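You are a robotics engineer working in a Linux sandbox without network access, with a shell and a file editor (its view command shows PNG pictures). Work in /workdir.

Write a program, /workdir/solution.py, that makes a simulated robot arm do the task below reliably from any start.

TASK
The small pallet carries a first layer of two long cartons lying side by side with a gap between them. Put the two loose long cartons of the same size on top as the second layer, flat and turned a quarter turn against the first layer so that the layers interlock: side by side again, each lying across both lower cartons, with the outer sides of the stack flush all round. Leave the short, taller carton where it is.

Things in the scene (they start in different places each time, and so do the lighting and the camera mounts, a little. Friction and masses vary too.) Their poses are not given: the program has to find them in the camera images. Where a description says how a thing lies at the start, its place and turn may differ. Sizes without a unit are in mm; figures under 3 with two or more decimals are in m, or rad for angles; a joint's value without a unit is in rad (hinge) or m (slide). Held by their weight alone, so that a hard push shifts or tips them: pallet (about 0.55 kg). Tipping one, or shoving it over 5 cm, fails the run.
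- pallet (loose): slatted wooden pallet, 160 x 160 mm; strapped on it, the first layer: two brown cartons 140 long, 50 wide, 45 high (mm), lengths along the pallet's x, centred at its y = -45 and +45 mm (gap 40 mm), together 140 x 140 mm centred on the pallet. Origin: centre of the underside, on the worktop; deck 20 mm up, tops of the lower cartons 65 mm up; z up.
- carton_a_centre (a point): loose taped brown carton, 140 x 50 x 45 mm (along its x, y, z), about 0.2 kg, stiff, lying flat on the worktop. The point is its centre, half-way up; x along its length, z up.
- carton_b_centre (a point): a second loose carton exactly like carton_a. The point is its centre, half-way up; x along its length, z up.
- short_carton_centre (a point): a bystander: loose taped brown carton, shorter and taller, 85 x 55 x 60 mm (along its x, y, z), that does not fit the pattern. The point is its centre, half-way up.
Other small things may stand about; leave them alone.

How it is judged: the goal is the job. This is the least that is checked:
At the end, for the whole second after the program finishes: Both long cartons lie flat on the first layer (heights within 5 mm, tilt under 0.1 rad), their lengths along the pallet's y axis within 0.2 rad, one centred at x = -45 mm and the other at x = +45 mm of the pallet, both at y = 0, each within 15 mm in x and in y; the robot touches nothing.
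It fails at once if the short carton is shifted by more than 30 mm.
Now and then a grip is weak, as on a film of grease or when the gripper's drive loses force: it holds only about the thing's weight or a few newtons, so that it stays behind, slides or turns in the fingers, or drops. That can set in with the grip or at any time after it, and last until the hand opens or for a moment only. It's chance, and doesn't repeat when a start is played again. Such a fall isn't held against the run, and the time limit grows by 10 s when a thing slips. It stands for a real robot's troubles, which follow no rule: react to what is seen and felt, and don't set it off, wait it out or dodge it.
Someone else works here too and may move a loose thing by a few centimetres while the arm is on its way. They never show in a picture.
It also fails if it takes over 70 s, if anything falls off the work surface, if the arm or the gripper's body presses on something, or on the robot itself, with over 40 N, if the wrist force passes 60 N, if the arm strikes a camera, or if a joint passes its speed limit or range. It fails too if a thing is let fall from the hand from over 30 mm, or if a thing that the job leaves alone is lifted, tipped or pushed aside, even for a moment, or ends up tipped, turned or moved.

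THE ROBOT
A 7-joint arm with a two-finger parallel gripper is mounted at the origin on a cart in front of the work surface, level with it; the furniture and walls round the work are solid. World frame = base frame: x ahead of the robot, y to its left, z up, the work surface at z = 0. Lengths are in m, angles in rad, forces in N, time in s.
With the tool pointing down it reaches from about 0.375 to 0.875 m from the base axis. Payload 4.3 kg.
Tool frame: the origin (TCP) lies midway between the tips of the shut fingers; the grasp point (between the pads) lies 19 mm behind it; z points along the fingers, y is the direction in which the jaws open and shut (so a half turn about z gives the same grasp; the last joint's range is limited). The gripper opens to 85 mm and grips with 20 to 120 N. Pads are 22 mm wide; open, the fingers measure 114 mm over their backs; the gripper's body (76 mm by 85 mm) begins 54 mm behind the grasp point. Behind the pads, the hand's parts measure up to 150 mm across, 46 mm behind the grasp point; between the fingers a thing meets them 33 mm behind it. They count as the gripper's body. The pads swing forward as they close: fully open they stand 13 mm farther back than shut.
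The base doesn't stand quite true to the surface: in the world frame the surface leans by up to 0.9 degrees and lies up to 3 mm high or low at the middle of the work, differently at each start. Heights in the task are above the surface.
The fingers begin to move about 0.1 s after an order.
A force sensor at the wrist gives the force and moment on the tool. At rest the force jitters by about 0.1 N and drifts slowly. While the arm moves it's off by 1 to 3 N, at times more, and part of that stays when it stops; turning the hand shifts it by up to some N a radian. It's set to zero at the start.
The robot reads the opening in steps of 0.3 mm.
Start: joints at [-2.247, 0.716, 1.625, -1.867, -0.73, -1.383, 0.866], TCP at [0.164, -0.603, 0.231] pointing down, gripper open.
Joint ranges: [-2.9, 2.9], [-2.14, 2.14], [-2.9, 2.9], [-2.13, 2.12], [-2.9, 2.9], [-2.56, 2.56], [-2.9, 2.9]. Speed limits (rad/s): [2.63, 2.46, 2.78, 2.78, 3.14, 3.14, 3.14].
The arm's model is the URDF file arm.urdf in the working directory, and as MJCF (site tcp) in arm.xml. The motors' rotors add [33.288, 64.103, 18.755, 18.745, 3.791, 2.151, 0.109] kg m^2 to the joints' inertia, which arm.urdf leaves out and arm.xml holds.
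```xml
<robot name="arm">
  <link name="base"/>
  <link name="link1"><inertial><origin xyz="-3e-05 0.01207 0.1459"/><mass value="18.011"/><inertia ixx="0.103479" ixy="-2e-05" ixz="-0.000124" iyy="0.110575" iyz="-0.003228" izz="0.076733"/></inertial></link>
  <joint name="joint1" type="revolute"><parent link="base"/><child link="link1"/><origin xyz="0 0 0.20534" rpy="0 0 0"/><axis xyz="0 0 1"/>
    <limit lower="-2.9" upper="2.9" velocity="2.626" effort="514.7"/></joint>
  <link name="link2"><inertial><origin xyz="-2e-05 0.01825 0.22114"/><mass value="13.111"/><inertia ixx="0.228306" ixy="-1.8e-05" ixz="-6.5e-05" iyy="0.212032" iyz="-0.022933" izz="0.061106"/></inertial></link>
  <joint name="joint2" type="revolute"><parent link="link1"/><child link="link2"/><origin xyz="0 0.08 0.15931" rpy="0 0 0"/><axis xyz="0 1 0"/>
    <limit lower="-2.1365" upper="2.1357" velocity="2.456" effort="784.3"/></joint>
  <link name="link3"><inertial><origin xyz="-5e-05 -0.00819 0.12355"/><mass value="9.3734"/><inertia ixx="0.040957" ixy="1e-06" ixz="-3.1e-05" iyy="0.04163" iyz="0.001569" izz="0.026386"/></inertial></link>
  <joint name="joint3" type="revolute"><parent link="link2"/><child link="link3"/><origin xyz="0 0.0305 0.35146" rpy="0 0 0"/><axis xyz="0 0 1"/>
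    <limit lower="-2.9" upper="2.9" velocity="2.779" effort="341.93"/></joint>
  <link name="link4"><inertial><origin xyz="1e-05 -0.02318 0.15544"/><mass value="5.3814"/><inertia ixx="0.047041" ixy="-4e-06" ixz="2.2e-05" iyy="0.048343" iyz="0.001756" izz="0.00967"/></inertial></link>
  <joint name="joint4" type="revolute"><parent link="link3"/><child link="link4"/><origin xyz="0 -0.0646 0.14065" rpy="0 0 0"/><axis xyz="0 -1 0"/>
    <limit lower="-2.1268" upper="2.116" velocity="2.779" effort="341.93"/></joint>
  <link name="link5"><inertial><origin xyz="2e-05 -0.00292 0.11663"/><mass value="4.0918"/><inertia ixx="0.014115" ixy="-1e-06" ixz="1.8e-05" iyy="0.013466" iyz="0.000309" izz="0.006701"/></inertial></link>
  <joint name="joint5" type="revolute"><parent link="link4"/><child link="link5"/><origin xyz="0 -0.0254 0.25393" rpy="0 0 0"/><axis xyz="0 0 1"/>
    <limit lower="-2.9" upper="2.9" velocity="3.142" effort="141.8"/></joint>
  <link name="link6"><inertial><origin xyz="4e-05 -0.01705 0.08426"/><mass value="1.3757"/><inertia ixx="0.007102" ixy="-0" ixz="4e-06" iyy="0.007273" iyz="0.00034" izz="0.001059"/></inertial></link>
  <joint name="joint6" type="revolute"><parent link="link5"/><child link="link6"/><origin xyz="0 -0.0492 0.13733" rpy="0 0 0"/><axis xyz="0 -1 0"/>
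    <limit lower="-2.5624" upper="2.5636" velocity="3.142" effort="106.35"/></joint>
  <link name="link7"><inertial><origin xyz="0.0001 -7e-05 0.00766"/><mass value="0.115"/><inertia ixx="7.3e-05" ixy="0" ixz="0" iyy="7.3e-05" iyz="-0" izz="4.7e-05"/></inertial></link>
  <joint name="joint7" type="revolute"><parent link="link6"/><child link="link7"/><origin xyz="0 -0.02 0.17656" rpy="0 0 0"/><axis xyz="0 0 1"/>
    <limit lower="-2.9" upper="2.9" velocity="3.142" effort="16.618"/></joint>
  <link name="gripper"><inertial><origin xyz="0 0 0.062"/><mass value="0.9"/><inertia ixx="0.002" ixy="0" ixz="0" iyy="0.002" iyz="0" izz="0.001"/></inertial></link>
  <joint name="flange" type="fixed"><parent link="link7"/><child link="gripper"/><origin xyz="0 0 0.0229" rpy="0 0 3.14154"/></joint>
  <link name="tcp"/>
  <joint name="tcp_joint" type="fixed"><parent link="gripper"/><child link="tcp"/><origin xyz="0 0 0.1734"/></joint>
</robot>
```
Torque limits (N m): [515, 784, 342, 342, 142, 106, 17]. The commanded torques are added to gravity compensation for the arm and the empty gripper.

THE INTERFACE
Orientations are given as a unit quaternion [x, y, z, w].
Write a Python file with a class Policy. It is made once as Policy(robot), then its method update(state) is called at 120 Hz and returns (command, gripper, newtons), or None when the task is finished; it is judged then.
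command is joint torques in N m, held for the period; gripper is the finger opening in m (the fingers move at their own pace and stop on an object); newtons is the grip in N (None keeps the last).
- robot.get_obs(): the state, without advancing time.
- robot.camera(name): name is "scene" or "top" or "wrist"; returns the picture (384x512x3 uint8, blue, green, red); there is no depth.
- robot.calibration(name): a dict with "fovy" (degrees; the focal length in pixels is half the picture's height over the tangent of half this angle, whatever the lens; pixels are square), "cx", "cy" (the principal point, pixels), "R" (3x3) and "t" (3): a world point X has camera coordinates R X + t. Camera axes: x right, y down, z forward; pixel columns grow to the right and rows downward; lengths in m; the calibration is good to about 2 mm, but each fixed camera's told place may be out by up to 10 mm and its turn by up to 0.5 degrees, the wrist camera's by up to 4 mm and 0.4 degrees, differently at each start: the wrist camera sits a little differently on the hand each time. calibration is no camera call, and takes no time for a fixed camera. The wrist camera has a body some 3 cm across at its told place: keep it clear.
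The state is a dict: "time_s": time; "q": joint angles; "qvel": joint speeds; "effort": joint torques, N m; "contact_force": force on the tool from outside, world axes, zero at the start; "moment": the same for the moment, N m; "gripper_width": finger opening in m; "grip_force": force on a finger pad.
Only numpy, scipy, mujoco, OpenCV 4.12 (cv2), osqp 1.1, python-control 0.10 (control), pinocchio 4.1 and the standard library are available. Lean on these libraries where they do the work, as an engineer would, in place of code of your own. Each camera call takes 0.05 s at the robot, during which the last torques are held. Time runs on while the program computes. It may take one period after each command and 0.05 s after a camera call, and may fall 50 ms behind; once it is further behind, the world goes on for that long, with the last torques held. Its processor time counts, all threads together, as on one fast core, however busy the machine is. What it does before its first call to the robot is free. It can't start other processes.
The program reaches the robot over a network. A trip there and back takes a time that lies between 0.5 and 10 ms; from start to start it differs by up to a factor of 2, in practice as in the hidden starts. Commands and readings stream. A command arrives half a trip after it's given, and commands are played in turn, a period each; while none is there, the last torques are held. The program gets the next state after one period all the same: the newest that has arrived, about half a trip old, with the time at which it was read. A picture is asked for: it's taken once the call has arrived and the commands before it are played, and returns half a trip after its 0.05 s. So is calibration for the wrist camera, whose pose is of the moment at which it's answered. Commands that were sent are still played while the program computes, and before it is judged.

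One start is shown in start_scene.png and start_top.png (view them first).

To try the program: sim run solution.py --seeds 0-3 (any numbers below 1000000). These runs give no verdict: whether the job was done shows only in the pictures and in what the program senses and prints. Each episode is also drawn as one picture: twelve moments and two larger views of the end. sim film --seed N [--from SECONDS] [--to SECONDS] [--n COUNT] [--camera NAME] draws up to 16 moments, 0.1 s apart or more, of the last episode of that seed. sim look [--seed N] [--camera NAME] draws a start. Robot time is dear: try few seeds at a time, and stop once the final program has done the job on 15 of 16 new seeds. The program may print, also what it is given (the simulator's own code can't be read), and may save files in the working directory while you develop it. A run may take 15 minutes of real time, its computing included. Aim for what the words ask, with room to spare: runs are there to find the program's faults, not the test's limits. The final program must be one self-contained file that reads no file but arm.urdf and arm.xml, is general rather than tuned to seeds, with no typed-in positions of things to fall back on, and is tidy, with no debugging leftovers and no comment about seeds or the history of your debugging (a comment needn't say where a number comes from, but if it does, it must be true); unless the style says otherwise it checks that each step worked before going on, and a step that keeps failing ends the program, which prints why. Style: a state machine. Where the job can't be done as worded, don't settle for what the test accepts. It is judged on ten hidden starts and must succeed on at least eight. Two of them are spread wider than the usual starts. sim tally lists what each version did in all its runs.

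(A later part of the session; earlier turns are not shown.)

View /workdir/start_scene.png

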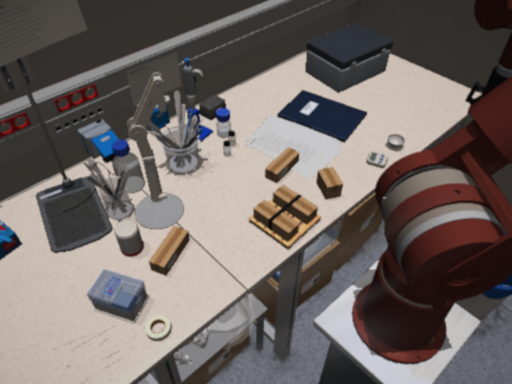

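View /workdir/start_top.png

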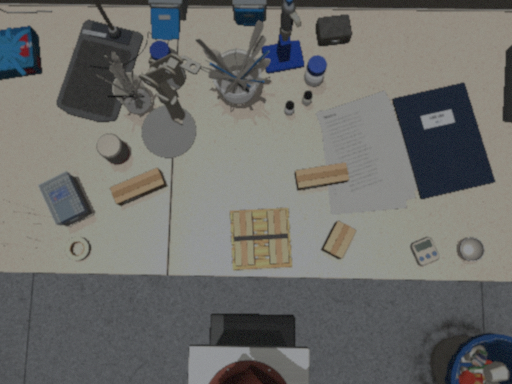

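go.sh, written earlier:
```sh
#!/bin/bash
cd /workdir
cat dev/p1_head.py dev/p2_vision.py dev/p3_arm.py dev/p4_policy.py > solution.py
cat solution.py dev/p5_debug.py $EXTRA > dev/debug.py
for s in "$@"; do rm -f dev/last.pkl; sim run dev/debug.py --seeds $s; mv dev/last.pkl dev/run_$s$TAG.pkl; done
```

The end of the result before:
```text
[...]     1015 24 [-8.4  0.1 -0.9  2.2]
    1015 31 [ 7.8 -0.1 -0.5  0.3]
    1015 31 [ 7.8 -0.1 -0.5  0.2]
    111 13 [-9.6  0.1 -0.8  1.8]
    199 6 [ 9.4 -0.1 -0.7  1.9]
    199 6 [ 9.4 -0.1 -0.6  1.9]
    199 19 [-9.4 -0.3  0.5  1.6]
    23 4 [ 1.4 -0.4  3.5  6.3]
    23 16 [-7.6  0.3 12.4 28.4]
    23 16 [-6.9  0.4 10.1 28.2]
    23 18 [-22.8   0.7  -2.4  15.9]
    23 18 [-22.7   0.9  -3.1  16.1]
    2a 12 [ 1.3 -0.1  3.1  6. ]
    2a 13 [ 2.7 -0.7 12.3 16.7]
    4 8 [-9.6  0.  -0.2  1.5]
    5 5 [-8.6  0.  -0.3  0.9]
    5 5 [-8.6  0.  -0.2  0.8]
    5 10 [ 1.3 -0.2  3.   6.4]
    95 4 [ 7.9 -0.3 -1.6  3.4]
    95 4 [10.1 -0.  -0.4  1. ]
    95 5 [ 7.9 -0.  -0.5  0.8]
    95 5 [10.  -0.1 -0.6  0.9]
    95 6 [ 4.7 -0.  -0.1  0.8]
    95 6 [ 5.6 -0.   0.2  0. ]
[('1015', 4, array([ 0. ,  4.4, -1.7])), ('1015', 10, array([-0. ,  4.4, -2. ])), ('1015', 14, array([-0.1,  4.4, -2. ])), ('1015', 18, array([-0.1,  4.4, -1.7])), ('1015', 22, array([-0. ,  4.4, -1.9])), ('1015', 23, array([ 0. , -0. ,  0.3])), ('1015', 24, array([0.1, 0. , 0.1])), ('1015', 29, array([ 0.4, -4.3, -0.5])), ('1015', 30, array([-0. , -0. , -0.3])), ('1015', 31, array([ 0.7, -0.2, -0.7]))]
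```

```bash
cd /workdir && dev/go.sh; awk 'length>120' solution.py; grep -n -i -E 'seed|debug|pickle|open\(' solution.py; wc -l solution.py; sim run solution.py --seeds 1015
```

```bash
cd /workdir && sed -n 1,560p solution.py
```

```bash
cd /workdir && sed -n 560,1130p solution.py
```

```text
1117 solution.py
seed 1015: ran (32.8 s, 1.55 s of it while the program computed)
  peaks (forces smoothed over 0.04 s; joint_speed as a share of its limit): {'wrist_N': 24.36, 'joint_speed': 0.65}; upsets: ['carton_a was moved 29 mm at 9.5 s']
  printed:
    31.5 s: done, the cartons are seen at x = [-46.1  46.5], y = [0.6 1.2], z = [84.4 86.2] mm of the pallet
seed 1015 drawn, picture: /workdir/pics/film_41_1015.png
1 run
```

```text
"""Stacks two long cartons crosswise on the first layer of a pallet.

The top camera finds the things roughly; the wrist camera then fits box models to their edges
before every grasp, before every set-down and after it. Policy is the state machine, Arm plans
and tracks the motions, View and locate() do the seeing. Poses are 4x4 matrices, in m and rad.
"""
import copy
import itertools
from collections import Counter, namedtuple
from enum import Enum, auto

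import cv2
import mujoco
import numpy as np
from scipy.interpolate import CubicSpline
from scipy.spatial.transform import Rotation

cv2.setNumThreads(1)

PERIOD = 1 / 120
LENGTH, WIDTH, HEIGHT = 0.140, 0.050, 0.045
DECK, LAYER_TOP, SLOT_OFFSET = 0.020, 0.065, 0.045
TAPE_WIDTH, STRAP_WIDTH = 0.017, 0.012


# ---------------------------------------------------------------- geometry

def pose(x=0.0, y=0.0, z=0.0, roll=0.0, pitch=0.0, yaw=0.0):
    """A pose, or a stack of poses if arrays are given."""
    values = np.stack(np.broadcast_arrays(x, y, z, roll, pitch, yaw), axis=-1).astype(float)
    rotations = Rotation.from_euler("xyz", values[..., 3:].reshape(-1, 3)).as_matrix()
    result = np.zeros(values.shape[:-1] + (4, 4))
    result[..., :3, :3] = rotations.reshape(values.shape[:-1] + (3, 3))
    result[..., :3, 3] = values[..., :3]
    result[..., 3, 3] = 1
    return result


def pose_grid(**axes):
    """The poses for all combinations of the given coordinate values."""
    mesh = np.meshgrid(*axes.values())
    return pose(**{name: values.ravel() for name, values in zip(axes, mesh)})


def span(reach, step):
    """Values from -reach to +reach, zero among them."""
    count = round(reach / step)
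    return np.arange(-count, count + 1) * step


def transform(frame, points):
    return points @ frame[:3, :3].T + frame[:3, 3]


def yaw_of(frame):
    return np.arctan2(frame[1, 0], frame[0, 0])


def tilt_of(frame):
    return np.arccos(np.clip(frame[2, 2], -1, 1))


def wrap(angle, period=2 * np.pi):
    return (angle + period / 2) % period - period / 2


def distance(a, b):
    """Horizontal distance between two poses."""
    return np.linalg.norm(a[:2, 3] - b[:2, 3])


def levelled(frame):
    return pose(*frame[:3, 3], yaw=yaw_of(frame))


def raised(frame, rise):
    return pose(z=rise) @ frame


def at_height(frame, z):
    return raised(frame, z - frame[2, 3])


class Box(namedtuple("Box", "centre size")):
    """A box along the axes of the frame that it is given in."""

    def corners(self):
        signs = np.array(list(itertools.product((-0.5, 0.5), repeat=3)))
        return self.centre + signs * self.size

    def edges(self):
        corners = self.corners()
        return [(corners[i], corners[i | bit]) for bit in (1, 2, 4) for i in range(8) if not i & bit]

    def gap(self, points):
        """Signed distance of points from the surface."""
        beyond = np.abs(points - self.centre) - np.divide(self.size, 2)
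        return np.linalg.norm(np.maximum(beyond, 0), axis=-1) + np.minimum(beyond.max(axis=-1), 0)

    def hides(self, eye, points):
        """Which points lie behind the box, seen from the eye."""
        half = np.divide(self.size, 2) - 0.0004
        rays = points - eye + 1e-9
        a, b = (self.centre - half - eye) / rays, (self.centre + half - eye) / rays
        enter, leave = np.minimum(a, b).max(axis=1), np.maximum(a, b).min(axis=1)
        return (enter < leave) & (enter < 1)


Samples = namedtuple("Samples", "points directions striped")


def sample_lines(lines, spacing, stripes=()):
    """Points along line segments, the direction at each, and whether it borders a stripe."""
    samples = []
    for index, (start, end) in enumerate(np.array([*lines, *stripes], np.float32)):
        length = np.linalg.norm(end - start)
        count = max(1, round(length / spacing))
        samples += [(start + (end - start) * (i + 0.5) / count, (end - start) / length, index >= len(lines))
                    for i in range(count)]
    return Samples(*map(np.array, zip(*samples)))


class Shape:
    """Boxes with dark stripes on them, sampled for matching against pictures."""

    def __init__(self, boxes, stripes, brown_lines):
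        self.boxes = boxes
        self.top = max(box.corners()[:, 2].max() for box in boxes)
        lines = [edge for box in boxes for edge in box.edges()]
        self.edges = sample_lines(lines, 0.005, stripes)
        coarse = sample_lines(lines, 0.016, stripes)
        upper = self.uncovered(coarse.points) & (coarse.points[:, 2] > DECK + 0.001)
        self.top_edges = Samples(*(values[upper] for values in coarse))
        brown = sample_lines(brown_lines, 0.024).points
        self.brown_points = brown[self.uncovered(brown)]

    def uncovered(self, points):
        """Which surface points, in the shape's frame, have nothing of it right above them."""
        return self.gap(np.eye(4), points + (0, 0, 0.002)) > 0.001

    def gap(self, frame, points):
        """Signed distance of world points from the shape at the given pose."""
        local = transform(np.linalg.inv(frame), points)
        return np.min([box.gap(local) for box in self.boxes], axis=0)


def lines_along_x(length, ys, z):
    return [((-length / 2, y, z), (length / 2, y, z)) for y in ys]


def stripe(length, width, frame):
    """The two borders of a stripe along the frame's x, each with the stripe on its left."""
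    right, left = lines_along_x(length, (-width / 2, width / 2), 0)
    return list(transform(frame, np.array([right, left[::-1]])))


def carton_shape(length, width, height, taped=True):
    tape = stripe(length, TAPE_WIDTH, pose(z=height / 2))
    for end in (-1, 1):
        tape += stripe(0.018, TAPE_WIDTH, pose(x=end * length / 2, z=height / 2 - 0.009, pitch=end * np.pi / 2))
    brown = lines_along_x(length, (-0.35 * width, 0, 0.35 * width), height / 2)
    return Shape([Box((0, 0, 0), (length, width, height))], tape if taped else [], brown)


def stack_shape(*sides):
    """The pallet with its strapped first layer, and second-layer cartons on the given sides."""
    boxes = [Box((0, 0, DECK / 2), (0.160, 0.160, DECK))]
    stripes, brown = stripe(LENGTH, STRAP_WIDTH, pose(z=LAYER_TOP, yaw=np.pi / 2)), []
    tops = [pose(y=side * SLOT_OFFSET, z=LAYER_TOP) for side in (-1, 1)]
    tops += [pose(x=side * SLOT_OFFSET, z=LAYER_TOP + HEIGHT, yaw=np.pi / 2) for side in sides]
    for top in tops:
        boxes.append(Box(top[:3, 3] - (0, 0, HEIGHT / 2), np.abs(top[:3, :3]) @ (LENGTH, WIDTH, HEIGHT)))
        stripes += stripe(LENGTH, TAPE_WIDTH, top)
        brown += list(transform(top, np.array(lines_along_x(LENGTH, (-0.35 * WIDTH, 0.35 * WIDTH), 0))))
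    return Shape(boxes, stripes, brown)


def hand_boxes(opening):
    """The fingers and their linkages in the tool frame."""
    return [box for side in (-1, 1) for box in (
        Box((0, side * (opening / 2 + 0.007), -0.029), (0.022, 0.015, 0.050)),
        Box((0, side * (opening / 2 + 0.011), -0.069), (0.028, 0.042, 0.034)))]


CARTON = carton_shape(LENGTH, WIDTH, HEIGHT)
CARTON_ON_SIDE = carton_shape(LENGTH, HEIGHT, WIDTH, taped=False)
SHORT_CARTON = carton_shape(0.085, 0.055, 0.060)
PALLET = stack_shape()
HALF_STACKS = {side: stack_shape(side) for side in (-1, 1)}


# ---------------------------------------------------------------- vision

EDGE_CONTRAST = 0.10        # a step in log colour that counts as a full edge
BROWN_MARGIN = 0.14         # by how much cardboard at least exceeds the worktop in log(red / blue)

# How far a fit may stray from its first guess: x, y, z, roll, pitch, yaw of the thing.
ON_SURFACE = np.array([0.05, 0.05, 0.0005, 0.002, 0.002, 0.5])
LYING = np.array([0.05, 0.05, 0.005, 0.004, 0.004, 0.5])
SEATED = np.array([0.005, 0.005, 0.002, 0.002, 0.005, 0.01])
IN_FINGERS = np.array([0.05, 0.005, 0.02, 0.004, 0.3, 0.02])
ANY_POSE = np.array([0.05, 0.05, 0.03, 0.3, 0.3, 0.5])

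# Support is the share of the visible outline that the pictures bear out; seen counts its points.
Fit = namedtuple("Fit", "pose support seen")
NOTHING = Fit(None, 0, 0)


def evidence(fit):
    """Ranks fits so that one which hides most of its outline does not win on the few points left."""
    return (fit.support - 0.3) * fit.seen


def lookup(image, pixels):
    """Bilinear samples of an image at a 2-D array of pixels; zero outside."""
    return cv2.remap(image, np.ascontiguousarray(pixels, np.float32), None, cv2.INTER_LINEAR)


class View:
    """One picture with its camera: edge gradients, brownness and what is hidden in it."""

    def __init__(self, picture, calibration, camera=None):
        self.camera = camera_pose(calibration) if camera is None else camera
        self.focal = float(picture.shape[0] / 2 / np.tan(np.radians(calibration["fovy"]) / 2))
        self.centre = np.array([calibration["cx"], calibration["cy"]], np.float32)
        self.to_camera = np.linalg.inv(self.camera)
        blue, green, red = cv2.split(cv2.log(picture.astype(np.float32) + 6))
        self.grey = cv2.cvtColor(picture, cv2.COLOR_BGR2GRAY)
        self.channels = cv2.merge([(blue + green + red) / 3, red - blue])
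        self.gradient = self.edge_steps(0.9)
        redness = cv2.GaussianBlur(red - blue, (0, 0), 1.0)
        lit = redness[::4, ::4][green[::4, ::4] > np.log(60)]
        worktop = np.median(lit[lit < np.percentile(lit, 20) + 0.25])
        self.brown = np.clip(0.5 + (redness - worktop - BROWN_MARGIN) / 0.1, 0, 1).astype(np.float32)
        self.clear = np.ones(red.shape, np.float32)

    def edge_steps(self, blur):
        """Gradients of brightness and redness, scaled to the height of a step edge."""
        smooth = cv2.GaussianBlur(self.channels, (0, 0), blur)
        scale = np.sqrt(2 * np.pi * (blur ** 2 + 0.6)) / 8
        return np.dstack([cv2.Sobel(smooth, -1, 1, 0, scale=scale), cv2.Sobel(smooth, -1, 0, 1, scale=scale)])

    def pixels(self, local):
        return local[..., :2] * (self.focal / np.maximum(local[..., 2:], 0.01)) + self.centre

    def project(self, frames, points):
        """Pixels of a thing's points, for one pose or a stack of poses."""
        frames = (self.to_camera @ frames).astype(np.float32)
        local = points.astype(np.float32) @ frames[..., :3, :3].swapaxes(-1, -2) + frames[..., None, :3, 3]
        return self.pixels(local)

    def on_plane(self, pixels, z):
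        """World points at height z behind the pixels."""
        rays = np.c_[(pixels - self.centre) / self.focal, np.ones(len(pixels))] @ self.camera[:3, :3].T
        return self.camera[:3, 3] + rays * (z - self.camera[2, 3]) / rays[:, 2:]

    def without(self, *things, margin=0.002):
        """A copy of the view in which the things, each (pose, boxes), are ignored."""
        view = copy.copy(self)
        view.clear = self.clear.copy()
        for frame, boxes in things:
            for box in boxes:
                corners = Box(box.centre, np.add(box.size, 2 * margin)).corners()
                hull = cv2.convexHull(self.project(frame, corners).round().astype(np.int32))
                cv2.fillConvexPoly(view.clear, hull, 0)
        return view

    def rate_guesses(self, shape, guesses, step):
        """How well the top of the shape matches at each of many poses, good to about one step."""
        depth = np.linalg.norm(guesses[len(guesses) // 2, :3, 3] - self.camera[:3, 3]) - shape.top
        gradient = self.edge_steps(max(0.9, 0.4 * step * self.focal / depth))
        points, directions, striped = shape.top_edges
        ratings = []
        for frames in np.array_split(guesses, 1 + len(guesses) // 1000):
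            pixels = self.project(frames, points)
            along = self.project(frames, points + 0.002 * directions) - pixels
            along /= np.hypot(along[..., :1], along[..., 1:]) + 1e-9
            edge = np.minimum(edge_strength(lookup(gradient, pixels), along, striped) / EDGE_CONTRAST, 1)
            inside = self.project(frames, shape.brown_points)
            ratings.append(((edge - 0.3) * lookup(self.clear, pixels)).mean(axis=1)
                           + ((lookup(self.brown, inside) - 0.8) * lookup(self.clear, inside)).mean(axis=1))
        return np.concatenate(ratings)

    def match_edges(self, shape, frame, reach):
        """For the shape's visible edge points: offset in pixels to the nearest edge of the picture,
        its strength from 0 to 1, and the offset's Jacobian for a twist in the shape's frame."""
        eye = transform(np.linalg.inv(frame), self.camera[:3, 3])
        visible = lookup(self.clear, self.project(frame, shape.edges.points)[None])[0] > 0.99
        for box in shape.boxes:
            visible &= ~box.hides(eye, shape.edges.points)
        if not visible.any():
            return np.zeros(0), np.zeros(0), np.zeros((0, 6))
        points, directions, striped = (values[visible] for values in shape.edges)
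        relative = self.to_camera @ frame
        local = transform(relative, points)
        pixels = self.pixels(local)
        along = self.project(frame, points + 0.002 * directions) - pixels
        along /= np.linalg.norm(along, axis=1, keepdims=True) + 1e-9
        normal = along @ [[0, 1], [-1, 0]]

        steps = span(reach + 1, 0.5)
        probes = pixels[:, None] + steps[:, None] * normal[:, None]
        strength = edge_strength(lookup(self.gradient, probes), along[:, None], striped[:, None])
        strength *= lookup(self.clear, probes)
        middle = strength[:, 1:-1]
        peaks = middle * (middle >= strength[:, :-2]) * (middle > strength[:, 2:]) / EDGE_CONTRAST
        best = (peaks / (peaks + 2) * np.exp(-0.5 * (steps[1:-1] / reach) ** 2)).argmax(axis=1)
        found = np.minimum(peaks[np.arange(len(best)), best], 1)

        slope = np.c_[normal, -(normal * local[:, :2]).sum(axis=1) / local[:, 2]] * self.focal / local[:, 2:]
        slope = slope @ relative[:3, :3]
        return steps[1:-1][best], found, np.c_[slope, np.cross(points, slope)]

    def brown_share(self, shape, frame):
        pixels = self.project(frame, shape.brown_points)[None]
        clear = lookup(self.clear, pixels)
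        return (lookup(self.brown, pixels) * clear).sum() / max(clear.sum(), 1)


def camera_pose(calibration):
    to_camera = np.eye(4)
    to_camera[:3, :3], to_camera[:3, 3] = calibration["R"], calibration["t"]
    return np.linalg.inv(to_camera)


def edge_strength(gradient, along, striped):
    """Colour step across a line, less the step along it. A stripe must be darker than its ground."""
    light_x, red_x, light_y, red_y = np.moveaxis(gradient, -1, 0)
    ux, uy = along[..., 0], along[..., 1]
    light, red = light_y * ux - light_x * uy, np.abs(red_y * ux - red_x * uy)
    light = np.where(striped, light, np.abs(light)) - np.abs(light_x * ux + light_y * uy)
    red = np.where(striped, 0, red - np.abs(red_x * ux + red_y * uy))
    return np.maximum(np.maximum(light, red), 0)


def refine(shape, frame, views, freedom):
    """Pulls the shape's edges onto the pictures' edges by robust Gauss-Newton steps."""
    def match(reach):
        return map(np.concatenate, zip(*(view.match_edges(shape, frame, reach) for view in views)))

    stiffness = np.diag(1 / freedom ** 2)
    strayed = np.zeros(6)
    for reach in (10, 7, 4, 3, 2):
        offset, strength, jacobian = match(reach)
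        twist = np.zeros(6)
        for _ in range(4):
            weight = 0.1 * strength / (1 + ((offset - jacobian @ twist) / (0.4 * reach)) ** 2)
            weighted = jacobian.T * weight
            twist = np.linalg.solve(weighted @ jacobian + stiffness, weighted @ offset - stiffness @ strayed)
        strayed += twist
        frame = frame @ pose(*twist)
    offset, strength, _ = match(2)
    edges = (strength * np.exp(-0.5 * (offset / 1.5) ** 2)).sum() / max(len(offset), 1)
    return Fit(frame, edges * np.mean([view.brown_share(shape, frame) for view in views]), len(offset))


def locate(shape, guesses, views, freedom, step=0.005, tries=5):
    """The best fit of the shape, starting from the most promising distinct guesses."""
    ratings = sum(view.rate_guesses(shape, guesses, step) for view in views)
    fits = []
    for _ in range(tries):
        guess = guesses[ratings.argmax()]
        fits.append(refine(shape, guess, views, freedom))
        apart = np.linalg.norm((guesses - guess)[:, :3] @ [0.07, 0.025, 0, 1], axis=1)
        ratings[apart < 2 * step] = -np.inf
    return max(fits, key=evidence)


def track(shape, frame, offsets, views, freedom):
    """The best fit of a shape that was last seen at the given pose, and may have moved by the offsets."""
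    return max(refine(shape, frame, views, freedom), locate(shape, frame @ offsets, views, freedom), key=evidence)


def locate_anywhere(shape, z, view):
    """The best fit of a shape lying level at height z, wherever the view shows cardboard within reach."""
    rows, columns = np.nonzero((cv2.blur(view.brown * view.clear, (9, 9)) > 0.55)[::3, ::3])
    x, y, _ = view.on_plane(3.0 * np.c_[columns, rows], z + shape.top).T
    within = (x > 0.25) & (np.hypot(x, y) < 0.92)
    if not within.any():
        return NOTHING
    guesses = pose(x[within, None], y[within, None], z, yaw=np.arange(0, np.pi, 0.1)).reshape(-1, 4, 4)
    return locate(shape, guesses, [view], ON_SURFACE, step=0.008)


def stereo_points(left, right):
    """World points on the edges in two views, the second taken a step along the camera's x axis,
    and which of them are brown."""
    step = left.to_camera @ right.camera
    lens = np.array([[left.focal, 0, left.centre[0]], [0, left.focal, left.centre[1]], [0, 0, 1]])
    aligned = cv2.warpPerspective(right.grey, lens @ step[:3, :3] @ np.linalg.inv(lens), right.grey.shape[::-1],
                                  borderMode=cv2.BORDER_REPLICATE)
    least, most = 16, 96
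    matcher = cv2.StereoSGBM_create(minDisparity=least, numDisparities=most - least, blockSize=5, P1=200, P2=1600,
                                    disp12MaxDiff=1, uniquenessRatio=15, speckleWindowSize=150, speckleRange=1)
    padded = [cv2.copyMakeBorder(grey, 0, 0, most, 0, cv2.BORDER_REPLICATE) for grey in (left.grey, aligned)]
    disparity = matcher.compute(*padded)[:, most:] / 16
    edges = np.abs(left.gradient[..., 0]) > EDGE_CONTRAST / 2
    rows, columns = np.nonzero(edges & (disparity > least) & (left.clear > 0))
    shifts = disparity[rows, columns]
    both = (columns > shifts + 2) & (right.clear[rows, np.maximum(columns - shifts, 0).astype(int)] > 0)
    rays = np.c_[np.c_[columns, rows] - left.centre, np.full(len(rows), left.focal)]
    points = transform(left.camera, rays * step[0, 3] / shifts[:, None])
    return points[both], left.brown[rows, columns][both] > 0.5


def main_axis(points):
    """A pose in the middle of the thickest carton-sized bar of points, with its x along the bar."""
    points = points[::1 + len(points) // 600]
    start, end = np.random.default_rng(0).choice(points, (2, 300))
    directions = (end - start) / (np.linalg.norm(end - start, axis=1, keepdims=True) + 1e-9)
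    offsets = points - (start + end)[:, None] / 2
    along = np.einsum("ijk,ik->ij", offsets, directions)
    inside = (np.abs(along) < 0.65 * LENGTH) & ((offsets ** 2).sum(axis=2) - along ** 2 < (0.7 * WIDTH) ** 2)
    bar = points[inside[inside.sum(axis=1).argmax()]]
    centre = bar.mean(axis=0)
    axis = np.linalg.svd(bar - centre, full_matrices=False)[2][0]
    centre += axis * np.percentile((bar - centre) @ axis, [2, 98]).mean()
    return pose(*centre, pitch=-np.arcsin(axis[2]), yaw=np.arctan2(axis[1], axis[0]))


# ---------------------------------------------------------------- arm

SPEED_LIMITS = np.array([2.63, 2.46, 2.78, 2.78, 3.14, 3.14, 3.14])
TORQUE_LIMITS = np.array([515, 784, 342, 342, 142, 106, 17])
DRY_FRICTION = np.array([22.0, 27.0, 13.0, 20.0, 6.1, 4.9, 0.56])
VISCOUS_FRICTION = np.array([26.0, 35.0, 11.0, 21.0, 7.3, 5.4, 0.3])
BANDWIDTH = 20.0            # rad/s
COMMAND_DELAY = 0.012
JOINT_MARGIN = 0.04
FREE_JOINTS = [0, 1, 3, 4, 5, 6]
POINTING_DOWN = pose(roll=np.pi)

Pace = namedtuple("Pace", "speed acceleration")
FAST, LADEN, LOWERING = Pace(0.6, 1.8), Pace(0.4, 1.2), Pace(0.08, 0.6)
CAREFUL, FEELING = Pace(0.018, 0.5), Pace(0.007, 0.5)       # slow enough to stop at a touch


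def elbow_for(radius):
    """Joint 3 for a tool radius. Elbow left lets the hand come close to the base; elbow right turns
    the long wrist housing back towards the base, away from whatever stands behind the work."""
    return np.interp(radius, (0.42, 0.64), (-0.7, 1.1))


def polar(tool, elbow):
    """Tool pose as radius, bearing, height, twist against the bearing, roll and pitch. The twist is
    counted so that it does not jump within the range of joint 7, at the given angle of joint 3."""
    roll, pitch, yaw = Rotation.from_matrix((tool @ POINTING_DOWN)[:3, :3]).as_euler("xyz")
    x, y, z = tool[:3, 3]
    bearing = np.arctan2(y, x)
    middle = 0.75 * elbow
    return np.array([np.hypot(x, y), bearing, z, middle + wrap(yaw - bearing - middle), roll, pitch])


def from_polar(radius, bearing, z, twist, roll, pitch):
    return pose(radius * np.cos(bearing), radius * np.sin(bearing), z, roll, pitch, bearing + twist) @ POINTING_DOWN


class Timing:
    """Progress from 0 to 1: a smooth ramp up, a cruise and a smooth ramp down."""

    def __init__(self, speed, acceleration):
        self.speed = min(speed, np.sqrt(acceleration / 1.5), 5.0)
        self.ramp = max(1.5 * self.speed / acceleration, 0.15)
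        self.duration = 1 / self.speed + self.ramp

    def at(self, time):
        """Progress and its first two derivatives."""
        rise, fall = np.maximum([time, time - 1 / self.speed], 0) / self.ramp
        return self.speed * (self.ramped(rise) - self.ramped(fall)) * [self.ramp, 1, 1 / self.ramp]

    @staticmethod
    def ramped(u):
        if u >= 1:
            return np.array([u - 0.5, 1, 0])
        return np.array([u ** 3 * (1 - u / 2), u * u * (3 - 2 * u), 6 * u * (1 - u)])


class Arm:
    """Plans tool paths that swing round the base, and tracks them with computed torque."""

    def __init__(self):
        self.model = mujoco.MjModel.from_xml_path("arm.xml")
        self.model.opt.gravity[:] = 0
        self.data = mujoco.MjData(self.model)
        self.path = self.timing = self.goal = self.time = None
        self.clock, self.rate, self.slowing = 0.0, 1.0, 0.0
        self.integral = np.zeros(7)

    def tool_pose(self, q):
        self.data.qpos[:] = q
        mujoco.mj_kinematics(self.model, self.data)
        tool = np.eye(4)
        tool[:3, :3], tool[:3, 3] = self.data.site_xmat[0].reshape(3, 3), self.data.site_xpos[0]
        return tool

    def solve(self, tool, q):
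        """Joint angles for a tool pose, near q and with its joint 3; None if there are none."""
        q, jacobian = q.copy(), np.zeros((6, 7))
        for _ in range(20):
            now = self.tool_pose(q)
            error = np.r_[tool[:3, 3] - now[:3, 3], cv2.Rodrigues(tool[:3, :3] @ now[:3, :3].T)[0].ravel()]
            if np.abs(error).max() < 2e-5:
                return q
            mujoco.mj_comPos(self.model, self.data)
            mujoco.mj_jacSite(self.model, self.data, jacobian[:3], jacobian[3:], 0)
            free = jacobian[:, FREE_JOINTS]
            step = np.linalg.solve(free.T @ free + 1e-6 * np.eye(6), free.T @ error)
            q[FREE_JOINTS] += step * min(1, 0.3 / np.abs(step).max())
        return None

    def plan(self, tool, margin=JOINT_MARGIN):
        """Joint waypoints from the last goal to a tool pose, ending with the given margin in joint 7;
        None if there is no way. The elbow stays for a short step, and gives way if joint 7 needs it."""
        here = self.tool_pose(self.goal)
        elbows = elbow_for(np.hypot(*tool[:2, 3])) - np.array([0, 0.35, 0.7])
        if distance(here, tool) < 0.045:
            elbows = np.r_[self.goal[2], elbows]
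        for elbow in elbows[elbows > -1.1]:
            waypoints = self.waypoints(polar(here, self.goal[2]), polar(tool, elbow), elbow)
            if waypoints is not None and abs(waypoints[-1, 6]) < self.model.jnt_range[6, 1] - margin:
                return waypoints
        return None

    def waypoints(self, start, end, elbow):
        shares = np.linspace(0, 1, 6 + int(5 * np.abs([*(end - start), elbow - self.goal[2]]).max()))[1:]
        waypoints = [self.goal]
        for share, tool in zip(shares, from_polar(*(start + np.outer(shares, end - start)).T)):
            q = waypoints[-1].copy()
            q[2] = self.goal[2] + share * (elbow - self.goal[2])
            q = self.solve(tool, q)
            if q is None or np.any(np.abs(q) > self.model.jnt_range[:, 1] - JOINT_MARGIN):
                return None
            waypoints.append(q)
        return np.array(waypoints)

    def follow(self, waypoints, pace):
        points = np.array([self.tool_pose(q)[:3, 3] for q in waypoints])
        length = np.linalg.norm(np.diff(points, axis=0), axis=1).sum() + 1e-6
        sweep = np.abs(np.diff(waypoints, axis=0)).max(axis=0) * (len(waypoints) - 1) + 1e-6
        self.timing = Timing(min(pace.speed / length, 0.65 / (sweep / SPEED_LIMITS).max()),
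                             min(pace.acceleration / length, 5 / sweep.max()))
        self.path = CubicSpline(np.linspace(0, 1, len(waypoints)), waypoints)
        self.goal = waypoints[-1]
        self.clock, self.rate, self.slowing = 0.0, 1.0, 0.0

    def hold(self, q):
        self.path, self.goal = None, q.copy()

    def brake(self, seconds):
        """Comes to rest along the path."""
        self.slowing = 1 / seconds

    def reference(self, elapsed):
        """Advances along the path; returns the wanted angles, speeds and accelerations."""
        if self.path is not None:
            self.rate = max(0.0, self.rate - self.slowing * elapsed)
            self.clock += self.rate * elapsed
            s, ds, _ = self.timing.at(self.clock)
            if self.clock < self.timing.duration and self.rate > 0:
                ahead, d1, d2 = self.timing.at(self.clock + COMMAND_DELAY)
```

```text
                ahead, d1, d2 = self.timing.at(self.clock + COMMAND_DELAY)
                acceleration = (self.path(ahead, 1) * (d2 * self.rate ** 2 - d1 * self.slowing)
                                + self.path(ahead, 2) * (d1 * self.rate) ** 2)
                return self.path(s), self.path(s, 1) * ds * self.rate, acceleration
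            self.hold(self.path(s))
        return self.goal, np.zeros(7), np.zeros(7)

    def torque(self, state):
        elapsed = PERIOD if self.time is None else min(state["time_s"] - self.time, 3 * PERIOD)
        self.time = state["time_s"]
        q, speed, acceleration = self.reference(elapsed)
        error = q - state["q"]
        self.integral = np.clip(self.integral + 4 * error * elapsed, -0.02, 0.02)
        self.data.qpos[:], self.data.qvel[:] = state["q"], speed
        self.data.qacc[:] = (acceleration + BANDWIDTH ** 2 * (error + self.integral)
                             + 1.6 * BANDWIDTH * (speed - state["qvel"]))
        mujoco.mj_inverse(self.model, self.data)
        soon = speed + COMMAND_DELAY * acceleration
        friction = DRY_FRICTION * np.tanh(soon / 0.005) + VISCOUS_FRICTION * soon
        return np.clip(self.data.qfrc_inverse + friction, -0.9 * TORQUE_LIMITS, 0.9 * TORQUE_LIMITS)


# ---------------------------------------------------------------- the job

GRIP_FORCE = 25.0           # ample; the pads swing forward as they tighten and press the carton down
WIDE, NARROW = 0.074, 0.063     # finger openings
DEEP, SHALLOW = 0.036, 0.026    # of the TCP below the carton's top
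HOVER = 0.18                # of the TCP above the grasp, for the first close look
PREGRASP = 0.046            # the same, for the last look
PRESET = 0.012              # of the carton above the first layer, for the last look
LOOKOUT = 0.21              # TCP height for a look at the whole stack
FAIR_SUPPORT, GOOD_SUPPORT, SURE_SUPPORT = 0.45, 0.55, 0.65
PLACE_TOLERANCE, TURN_TOLERANCE = 0.006, 0.06
MAX_FAILURES = 5

# Where to look for a thing that may have been moved, has slid in the fingers, or has dropped.
NEARBY = pose_grid(x=span(0.055, 0.005), y=span(0.055, 0.005), yaw=span(0.4, 0.08))
SLIPPED = pose_grid(x=span(0.04, 0.004), y=span(0.004, 0.004), z=np.arange(-0.032, 0.017, 0.004), pitch=span(0.8, 0.1))
TUMBLED = pose_grid(x=span(0.025, 0.005), y=span(0.015, 0.005), z=span(0.008, 0.008) + 0.002,
                    roll=span(0.6, 0.3), pitch=span(0.1, 0.1), yaw=span(0.16, 0.08))
SIDEWAYS = pose_grid(y=span(0.0075, 0.0025))    # the camera's mount is off, so a held carton seems off centre
HALF_TURNS = pose(yaw=np.array([0, np.pi]))


class State(Enum):
    SURVEY = auto()
    CHOOSE = auto()
    APPROACH = auto()
    ALIGN = auto()
    GRASP = auto()
    LIFT = auto()
    CARRY = auto()
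    AIM = auto()
    LOWER = auto()
    RELEASE = auto()
    INSPECT = auto()
    PUT_BACK = auto()
    SEARCH = auto()
    DONE = auto()


class Setback(Exception):
    """A step did not work. The machine goes on in the given state, or gives up if that is None."""

    def __init__(self, reason, resume):
        super().__init__(reason)
        self.resume = resume


class Carton:
    """What is known about one of the two long cartons."""

    def __init__(self, frame):
        self.pose = frame                   # where it was last seen
        self.home = frame                   # where it last lay flat on the worktop
        self.clutter = np.zeros((0, 3))     # points on whatever stands round it
        self.blocked = []                   # shifts along it at which the hand met something

    @property
    def stacked(self):
        return self.pose[2, 3] > LAYER_TOP


def top_of(shape, frame):
    return max(transform(frame, box.corners())[:, 2].max() for box in shape.boxes)


def clear_of(things, points, margin):
    """Which points lie clear of all the things, each (shape, pose)."""
    return np.all([shape.gap(frame, points) > margin for shape, frame in things], axis=0)


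def crowding(tool, opening, points):
    """How much of the points the open hand would touch or pass closely on its way in along z."""
    local = transform(np.linalg.inv(tool), points)
    total = 0
    for box in hand_boxes(opening):
        beside = (np.abs(local - box.centre) - np.divide(box.size, 2))[:, :2].max(axis=1)
        reached = local[:, 2] < box.centre[2] + box.size[2] / 2 + 0.003
        total += np.clip(1 - beside[reached] / 0.007, 0, 3).sum()
    return total


class Policy:
    """The state machine. Each state is a generator that yields once a period and returns the next state."""

    def __init__(self, robot):
        self.arm = Arm()
        self.robot = robot
        self.state = robot.get_obs()
        self.arm.hold(self.state["q"])
        self.wrist_lens = robot.calibration("wrist")
        self.mount = np.linalg.inv(self.tool) @ camera_pose(self.wrist_lens)
        self.opening = WIDE
        self.pallet = self.short = None
        self.carton = self.other = None     # the long carton at hand, and the other one
        self.side = 1                       # of the pallet, along its x, that the carton at hand goes to
        self.grasp_pose = None              # of the tool, in the carton's frame
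        self.held = None                    # the carton's pose in the tool frame, while it is gripped
        self.failures = Counter()           # by state
        self.machine = self.run()

    def update(self, state):
        self.state = state
        try:
            next(self.machine)
        except StopIteration:
            return None
        return self.arm.torque(state), self.opening, GRIP_FORCE

    def run(self):
        step = State.SURVEY
        while step is not State.DONE:
            try:
                step = yield from getattr(self, step.name.lower())()
            except Setback as setback:
                print(f"{self.state['time_s']:.1f} s, {step.name}: {setback}")
                self.failures[step] += 1
                yield from self.settle()
                if setback.resume is None or self.failures[step] >= MAX_FAILURES:
                    print(f"Giving up: {setback}")
                    return
                step = setback.resume
        x, y, z = np.transpose([1000 * self.on_pallet(c.pose)[:3, 3] for c in (self.carton, self.other)]).round(1)
        print(f"{self.state['time_s']:.1f} s: done, the cartons are seen at x = {x}, y = {y}, z = {z} mm of the pallet")

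    # ------------------------------------------------------------ states

    def survey(self):
        """Finds the pallet and the three cartons in the top camera's picture."""
        yield
        view = View(self.robot.camera("top"), self.robot.calibration("top"))
        found = []
        for name, shape, z in (("pallet", PALLET, 0), ("first long carton", CARTON, CARTON.top),
                               ("second long carton", CARTON, CARTON.top),
                               ("short carton", SHORT_CARTON, SHORT_CARTON.top)):
            fit = locate_anywhere(shape, z, view)
            if fit.support < GOOD_SUPPORT:
                raise Setback(f"the {name} is not to be seen", State.SURVEY)
            found.append(fit.pose)
            view = view.without((fit.pose, shape.boxes))
        self.pallet, first, second, self.short = found
        self.carton, self.other = Carton(first), Carton(second)
        return State.CHOOSE

    def choose(self):
        """Picks the next carton, one that lies amiss on the stack or else the nearest, and its side."""
        yield
        waiting = [carton for carton in (self.carton, self.other) if not self.in_place(carton.pose)]
        if not waiting:
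            return State.DONE
        if min(waiting, key=lambda carton: (not carton.stacked, distance(carton.pose, self.tool))) is self.other:
            self.swap_cartons()
        mine, others = (self.on_pallet(carton.pose)[0, 3] for carton in (self.carton, self.other))
        self.side = np.copysign(1, mine if self.carton.stacked and not self.other.stacked else -others)
        return State.APPROACH

    def approach(self):
        """Goes above the carton and looks closely at it and at what stands round it."""
        self.opening = WIDE
        above = raised(levelled(self.carton.pose), CARTON.top - DEEP + HOVER)
        views = yield from self.look_twice(self.best_tool(above @ HALF_TURNS @ POINTING_DOWN))
        self.find_carton(views[1])
        points, _ = stereo_points(*views)
        points = points[(points[:, 2] > 0.02) & (np.hypot(*(points - self.carton.pose[:3, 3])[:, :2].T) < 0.13)]
        self.carton.clutter = points[clear_of([(CARTON, self.carton.pose), *self.obstacles()], points, 0.01)][::4]
        return State.ALIGN

    def align(self):
        """Brings the fingertips just above the carton and checks that it is still there."""
        self.plan_grasp()
        before = self.carton.pose
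        yield from self.travel(self.above_grasp(PREGRASP), FAST)
        self.find_carton(self.look())
        change = np.linalg.inv(before) @ self.carton.pose
        if np.hypot(*change[:2, 3]) > 0.005 or abs(yaw_of(change)) > 0.08:
            raise Setback("the carton has moved", State.ALIGN)
        return State.GRASP

    def grasp(self):
        """Lowers the fingers round the carton and closes them."""
        start = self.tool
        if (yield from self.feel(self.above_grasp(0), CAREFUL)):
            self.carton.blocked.append(self.grasp_pose[0, 3])
            yield from self.move(start, LADEN)
            raise Setback("the hand met something on its way down", State.APPROACH)
        opening = self.opening
        yield from self.work_fingers(0.0)
        width = self.state["gripper_width"]
        if abs(width - WIDTH) > 0.003:
            yield from self.work_fingers(opening)
            yield from self.move(start, LADEN)
            raise Setback(f"the fingers closed to {width * 1000:.0f} mm", State.SEARCH)
        self.held = np.linalg.inv(self.grasp_pose)
        if self.carton.pose[2, 3] < HEIGHT / 2 + 0.012 and tilt_of(self.carton.pose) < 0.05:
            self.carton.home = self.carton.pose
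        return State.LIFT

    def lift(self):
        """Lifts the carton and checks that it came along as it was gripped."""
        yield from self.move(at_height(self.tool, max(self.safe_height(), self.tool[2, 3] + 0.02)), LADEN)
        gripped = self.held
        self.find_held(self.look())
        slip = np.linalg.inv(gripped) @ self.held
        if abs(slip[2, 3]) > 0.012 or tilt_of(slip) > 0.2:
            raise Setback("the carton slid in the fingers", State.PUT_BACK)
        return State.CARRY

    def carry(self):
        """Takes the carton over the pallet, to where it leaves the strap in sight, and looks at both."""
        goal = self.best_tool(self.tools_for(self.slot()))
        goal = goal @ pose(y=SLOT_OFFSET + transform(np.linalg.inv(goal), self.pallet[:3, 3])[1])
        yield from self.travel(at_height(goal, self.safe_height()), LADEN)
        view = self.look()
        self.find_held(view)
        self.find_pallet(view)
        return State.AIM

    def aim(self):
        """Brings the carton just above its place and checks that neither it nor the pallet has moved."""
        yield from self.travel(raised(self.nearest_tool(self.tools_for(self.slot())), PRESET), LADEN)
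        view = self.look()
        self.find_held(view)
        if self.pallet_moved(view):
            raise Setback("the pallet has moved", State.CARRY)
        error = np.linalg.inv(self.slot()) @ self.tool @ self.level_held()
        if np.hypot(*error[:2, 3]) > 0.004 or tilt_of(error) > 0.06:
            raise Setback("the carton moved in the fingers", State.AIM)
        return State.LOWER

    def lower(self):
        """Lowers the carton until the first layer bears it; if that is not felt when due, looks why."""
        if not (yield from self.set_down(self.slot())):
            self.find_held(self.look())
            if abs((self.tool @ self.held)[2, 3] - self.slot()[2, 3]) > 0.007:
                raise Setback("the carton is not resting on the first layer", State.CARRY)
        return State.RELEASE

    def release(self):
        """Leaves the carton on the stack."""
        yield from self.let_go()
        return State.INSPECT

    def inspect(self):
        """Looks at the whole stack from above; a carton that is off is taken again."""
        yield from self.travel(self.lookout(self.pallet @ pose(yaw=np.pi / 2)), FAST)
        view = self.look()
        self.find_pallet(view)
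        self.find_carton(view)
        if self.other.stacked:
            self.swap_cartons()
            self.find_carton(view)
        if any(carton.stacked and not self.in_place(carton.pose) for carton in (self.carton, self.other)):
            raise Setback("a carton is not in its place", State.CHOOSE)
        return State.CHOOSE

    def put_back(self):
        """Sets a badly held carton down on the worktop, where it was taken from."""
        goal = self.nearest_tool(self.tools_for(self.carton.home))
        yield from self.travel(raised(goal, 0.04), LADEN)
        yield from self.set_down(self.carton.home)
        yield from self.let_go()
        return State.APPROACH

    def search(self):
        """Looks for a carton that has dropped, or is not where it was thought to be."""
        self.opening = WIDE
        views = yield from self.look_twice(self.lookout(self.carton.pose))
        self.move_pallet(self.refit(PALLET, self.pallet, views[1]))
        self.short = self.refit(SHORT_CARTON, self.short, views[1])
        self.other.pose = self.refit(CARTON, self.other.pose, views[1])
        points, brown = stereo_points(*views)
        points = points[brown & (points[:, 2] > 0.02) & clear_of(self.obstacles(), points, 0.008)]
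        if len(points) < 100:
            self.carton.pose = self.carton.pose @ pose(yaw=np.pi / 2)   # look crosswise next time
            raise Setback("the carton is not to be found", State.SEARCH)
        axis = main_axis(points)
        upright, on_side = (locate(shape, axis @ TUMBLED @ pose(z=-shape.top), views, ANY_POSE, tries=6)
                            for shape in (CARTON, CARTON_ON_SIDE))
        if max(upright.support, on_side.support) < SURE_SUPPORT:
            self.carton.pose = axis
            raise Setback("the carton is not to be made out", State.SEARCH)
        if on_side.support > upright.support + 0.05:
            raise Setback("the carton has fallen on its side", None)
        level = refine(CARTON, levelled(upright.pose), views, LYING)
        self.carton.pose = level.pose if level.support > upright.support - 0.06 else upright.pose
        self.carton.blocked = []
        return State.INSPECT if self.in_place(self.carton.pose) else State.CHOOSE

    # ------------------------------------------------------------ seeing

    @property
    def tool(self):
        return self.arm.tool_pose(self.state["q"])

    def look(self):
        view = View(self.robot.camera("wrist"), self.wrist_lens, self.tool @ self.mount)
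        return view.without((self.tool, hand_boxes(self.state["gripper_width"])), margin=0.004)

    def look_twice(self, tool):
        """A stereo pair from about the given tool pose, with the camera over the tool's axis."""
        views = []
        for step in (-0.015, 0.015):
            yield from self.travel(tool @ pose(x=-0.02, y=step - self.mount[1, 3]), FAST)
            views.append(self.look())
        return views

    def refit(self, shape, frame, view):
        """A thing's pose by the view if it is near and plain to see, or else as it was."""
        if distance(frame, self.tool) > 0.22:
            return frame
        fit = track(shape, frame, NEARBY, [view], LYING)
        return fit.pose if fit.support > GOOD_SUPPORT and fit.seen > 0.2 * len(shape.edges.points) else frame

    def find_carton(self, view):
        fit = track(CARTON, self.carton.pose, NEARBY, [view], LYING)
        if fit.support < SURE_SUPPORT or np.linalg.norm((fit.pose - self.other.pose)[:3, 3]) < 0.03:
            raise Setback("the carton is not where it was", State.SEARCH)
        self.carton.pose = fit.pose

    def find_held(self, view):
        """Finds the carton in the fingers; it counts as slipped only if that fits clearly better."""
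        before = self.tool @ self.held
        fit = track(CARTON, before, SIDEWAYS, [view], SEATED)
        slipped = locate(CARTON, before @ SLIPPED, [view], IN_FINGERS, step=0.004, tries=8)
        pinched = CARTON.gap(slipped.pose, self.tool[:3, 3]) < 0.002
        if pinched and slipped.support > max(fit.support + 0.1, GOOD_SUPPORT):
            fit = slipped
        if fit.support < FAIR_SUPPORT:
            raise Setback("the carton's seat in the fingers is unclear", State.PUT_BACK)
        self.held = np.linalg.inv(self.tool) @ fit.pose

    def stack_in(self, view):
        """The stack's shape, with the other carton if that is in place, and the view without the rest."""
        shape, covers = PALLET, [self.carton.pose if self.held is None else self.tool @ self.held]
        if self.in_place(self.other.pose):
            shape = HALF_STACKS[np.sign(self.on_pallet(self.other.pose)[0, 3])]
        elif self.other.stacked:
            covers.append(self.other.pose)
        return shape, [view.without(*((frame, CARTON.boxes) for frame in covers), margin=0.001)]

    def find_pallet(self, view):
        shape, views = self.stack_in(view)
        fit = track(shape, self.pallet, NEARBY, views, LYING)
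        if fit.support < GOOD_SUPPORT:
            raise Setback("the pallet is not to be seen", State.INSPECT if self.held is None else State.CARRY)
        self.move_pallet(fit.pose)

    def pallet_moved(self, view):
        """Whether a close view shows the pallet elsewhere. The load hides much of it from there, so
        after two setbacks the better view from the carrying height has the last word."""
        if self.failures[State.AIM] >= 2:
            return False
        shape, views = self.stack_in(view)
        fit = track(shape, self.pallet, NEARBY, views, LYING)
        return fit.support > GOOD_SUPPORT and distance(fit.pose, self.pallet) > 0.005

    def move_pallet(self, frame):
        """Takes a new pose of the pallet; what is stacked on it goes along."""
        for carton in (self.carton, self.other):
            if carton.stacked:
                carton.pose = frame @ self.on_pallet(carton.pose)
        self.pallet = frame

    # ------------------------------------------------------------ where to go

    def swap_cartons(self):
        self.carton, self.other = self.other, self.carton

    def on_pallet(self, frame):
        return np.linalg.inv(self.pallet) @ frame

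    def slot(self):
        return self.pallet @ pose(x=self.side * SLOT_OFFSET, z=LAYER_TOP + HEIGHT / 2, yaw=np.pi / 2)

    def in_place(self, frame):
        frame = self.on_pallet(frame)
        x, y, z = frame[:3, 3]
        return (max(abs(abs(x) - SLOT_OFFSET), abs(y)) < PLACE_TOLERANCE and abs(z - LAYER_TOP - HEIGHT / 2) < 0.008
                and abs(wrap(yaw_of(frame) - np.pi / 2, np.pi)) < TURN_TOLERANCE and tilt_of(frame) < 0.08)

    def obstacles(self):
        return [(PALLET, self.pallet), (SHORT_CARTON, self.short), (CARTON, self.other.pose)]

    def safe_height(self):
        """The TCP height at which the hand and its load pass over everything."""
        top = max(top_of(*thing) for thing in self.obstacles())
        if len(self.carton.clutter) > 30:
            top = max(top, min(np.sort(self.carton.clutter[:, 2])[-30], 0.13))
        if self.held is None:
            return max(top, top_of(CARTON, self.carton.pose), LAYER_TOP + HEIGHT) + 0.03
        return max(top + 0.025, 0.10) + top_of(CARTON, self.held)

    def level_held(self):
        """The held carton's pose with only that tilt which the hand is to make up for: not one small
        enough to be an error of measurement, and no more than the wrist has room for."""
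        _, pitch, yaw = Rotation.from_matrix((POINTING_DOWN @ self.held)[:3, :3]).as_euler("xyz")
        level = POINTING_DOWN @ pose(pitch=np.clip(pitch, -0.7, 0.7) if abs(pitch) > 0.04 else 0, yaw=yaw)
        level[:3, 3] = self.held[:3, 3]
        return level

    def tools_for(self, place):
        """The two tool poses that put the held carton in a place."""
        return place @ HALF_TURNS @ np.linalg.inv(self.level_held())

    def best_tool(self, options):
        """Of equivalent tool poses, a reachable one with little turning and the camera not far out."""
        def cost(tool):
            waypoints = self.arm.plan(tool, margin=0.2)
            if waypoints is None:
                return np.inf
            outreach = np.hypot(*(tool @ self.mount)[:2, 3])
            return 0.012 * abs(waypoints[-1, 6] - waypoints[0, 6]) + max(0, outreach - 0.66)
        return min(options, key=cost)

    def nearest_tool(self, options):
        """Of equivalent tool poses, the one turned as the hand is now, if it is within reach."""
        nearest = max(options, key=lambda tool: tool[:3, 0] @ self.tool[:3, 0])
        return nearest if self.arm.plan(nearest) is not None else self.best_tool(options)

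    def plan_grasp(self):
        """Chooses a grasp across the carton, as near its middle as the things round it allow. A shift
        away from the camera's side is preferred, since it leaves more of the carton in sight."""
        middle = self.nearest_tool(self.carton.pose @ HALF_TURNS @ pose(z=CARTON.top) @ POINTING_DOWN)
        points = np.vstack([self.carton.clutter,
                            *(transform(frame, shape.edges.points) for shape, frame in self.obstacles())])
        points = points[np.linalg.norm(points - middle[:3, 3], axis=1) < 0.16]

        def in_carton(shift, depth):
            return np.linalg.inv(self.carton.pose) @ middle @ pose(x=shift, z=depth)

        def cost(grasp):
            shift, depth, opening = grasp
            along = in_carton(shift, depth)[0, 3]
            return (crowding(middle @ pose(x=shift, z=depth), opening, points) / 3
                    + abs(shift) / 0.02 + 0.7 * (shift > 0) + 1.0 * (depth == SHALLOW) + 1.0 * (opening == NARROW)
                    + 3 * sum(abs(along - blocked) < 0.02 for blocked in self.carton.blocked))

        shift, depth, self.opening = min(
            itertools.product(span(0.05, 0.0125), (DEEP, SHALLOW), (WIDE, NARROW)), key=cost)
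        self.grasp_pose = in_carton(shift, depth)

    def above_grasp(self, height):
        return self.carton.pose @ self.grasp_pose @ pose(z=-height)

    def lookout(self, frame):
        """A tool pose high above a frame, with the tool's x along the frame's."""
        return self.best_tool(at_height(levelled(frame), LOOKOUT) @ HALF_TURNS @ POINTING_DOWN)

    # ------------------------------------------------------------ moving

    def wait(self, seconds):
        for _ in range(round(seconds / PERIOD)):
            yield

    def settle(self):
        for tick in range(50):
            yield
            if tick > 6 and self.arm.path is None and np.abs(self.state["qvel"]).max() < 0.006:
                return

    def start_move(self, goal, pace):
        waypoints = self.arm.plan(goal)
        if waypoints is None:
            raise Setback(f"the point {goal[:3, 3].round(3)} is out of reach", None)
        yield from self.wait(0.025)
        self.arm.follow(waypoints, pace)

    def watch_grip(self):
        """Stops the arm if the fingers have closed on nothing."""
        if self.held is not None and self.state["gripper_width"] < WIDTH - 0.005:
            self.carton.pose, self.held = self.tool @ self.held, None
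            self.opening = self.state["gripper_width"]
            self.arm.brake(0.15)
            raise Setback("the carton slipped out of the fingers", State.SEARCH)

    def move(self, goal, pace):
        """Moves through free space, and stops at a knock."""
        yield from self.start_move(goal, pace)
        limit = max(20, np.linalg.norm(self.state["contact_force"]) + 10)
        while self.arm.path is not None:
            yield
            self.watch_grip()
            if np.linalg.norm(self.state["contact_force"]) > limit:
                self.arm.brake(0.06)
                raise Setback("the hand met something", State.SEARCH if self.held is None else State.LIFT)
        yield from self.settle()

    def travel(self, goal, pace):
        """Moves to the goal, by way of the safe height unless it is straight above or below."""
        safe, here = self.safe_height(), self.tool
        if distance(here, goal) > 0.008 or np.trace(here[:3, :3].T @ goal[:3, :3]) < 2.98:
            if here[2, 3] < safe - 0.008:
                yield from self.move(at_height(here, safe), pace)
            if goal[2, 3] < safe - 0.008:
                yield from self.move(at_height(goal, safe), pace)
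        lowering_load = self.held is not None and goal[2, 3] < safe - 0.008
        yield from self.move(goal, LOWERING if lowering_load else pace)

    def feel(self, goal, pace):
        """Moves down towards the goal until the hand meets something; returns whether it did."""
        yield from self.start_move(goal, pace)
        free = self.state["contact_force"].copy()
        while self.arm.path is not None:
            yield
            self.watch_grip()
            force = self.state["contact_force"] - free
            if force[2] > 3 or np.hypot(*force[:2]) > 10:
                self.arm.hold(self.state["q"])
                yield from self.settle()
                return True
        return False

    def set_down(self, place):
        """Lowers the carton to a place, at last very slowly, until it meets something or else the
        fingertips all but reach the surface. Returns whether it was felt at the expected height."""
        goal = self.nearest_tool(self.tools_for(place))
        lowest = min(goal[2, 3] - 0.010, place[2, 3] - HEIGHT / 2 + 0.002)
        touched = ((yield from self.feel(raised(goal, 0.003), CAREFUL))
                   or (yield from self.feel(at_height(goal, lowest), FEELING)))
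        return touched and abs(self.tool[2, 3] - goal[2, 3]) < 0.007

    def let_go(self):
        """Opens the fingers and draws the hand clear."""
        self.carton.pose, self.held = levelled(self.tool @ self.held), None
        yield from self.work_fingers(NARROW)
        yield from self.move(self.tool @ pose(z=-PREGRASP), LADEN)
        self.opening = WIDE

    def work_fingers(self, opening):
        """Orders an opening and waits until the fingers have come to rest."""
        self.opening = opening
        yield from self.wait(0.2)
        for _ in range(20):
            before = self.state["gripper_width"]
            yield from self.wait(0.1)
            if abs(self.state["gripper_width"] - before) < 0.0005:
                return
```

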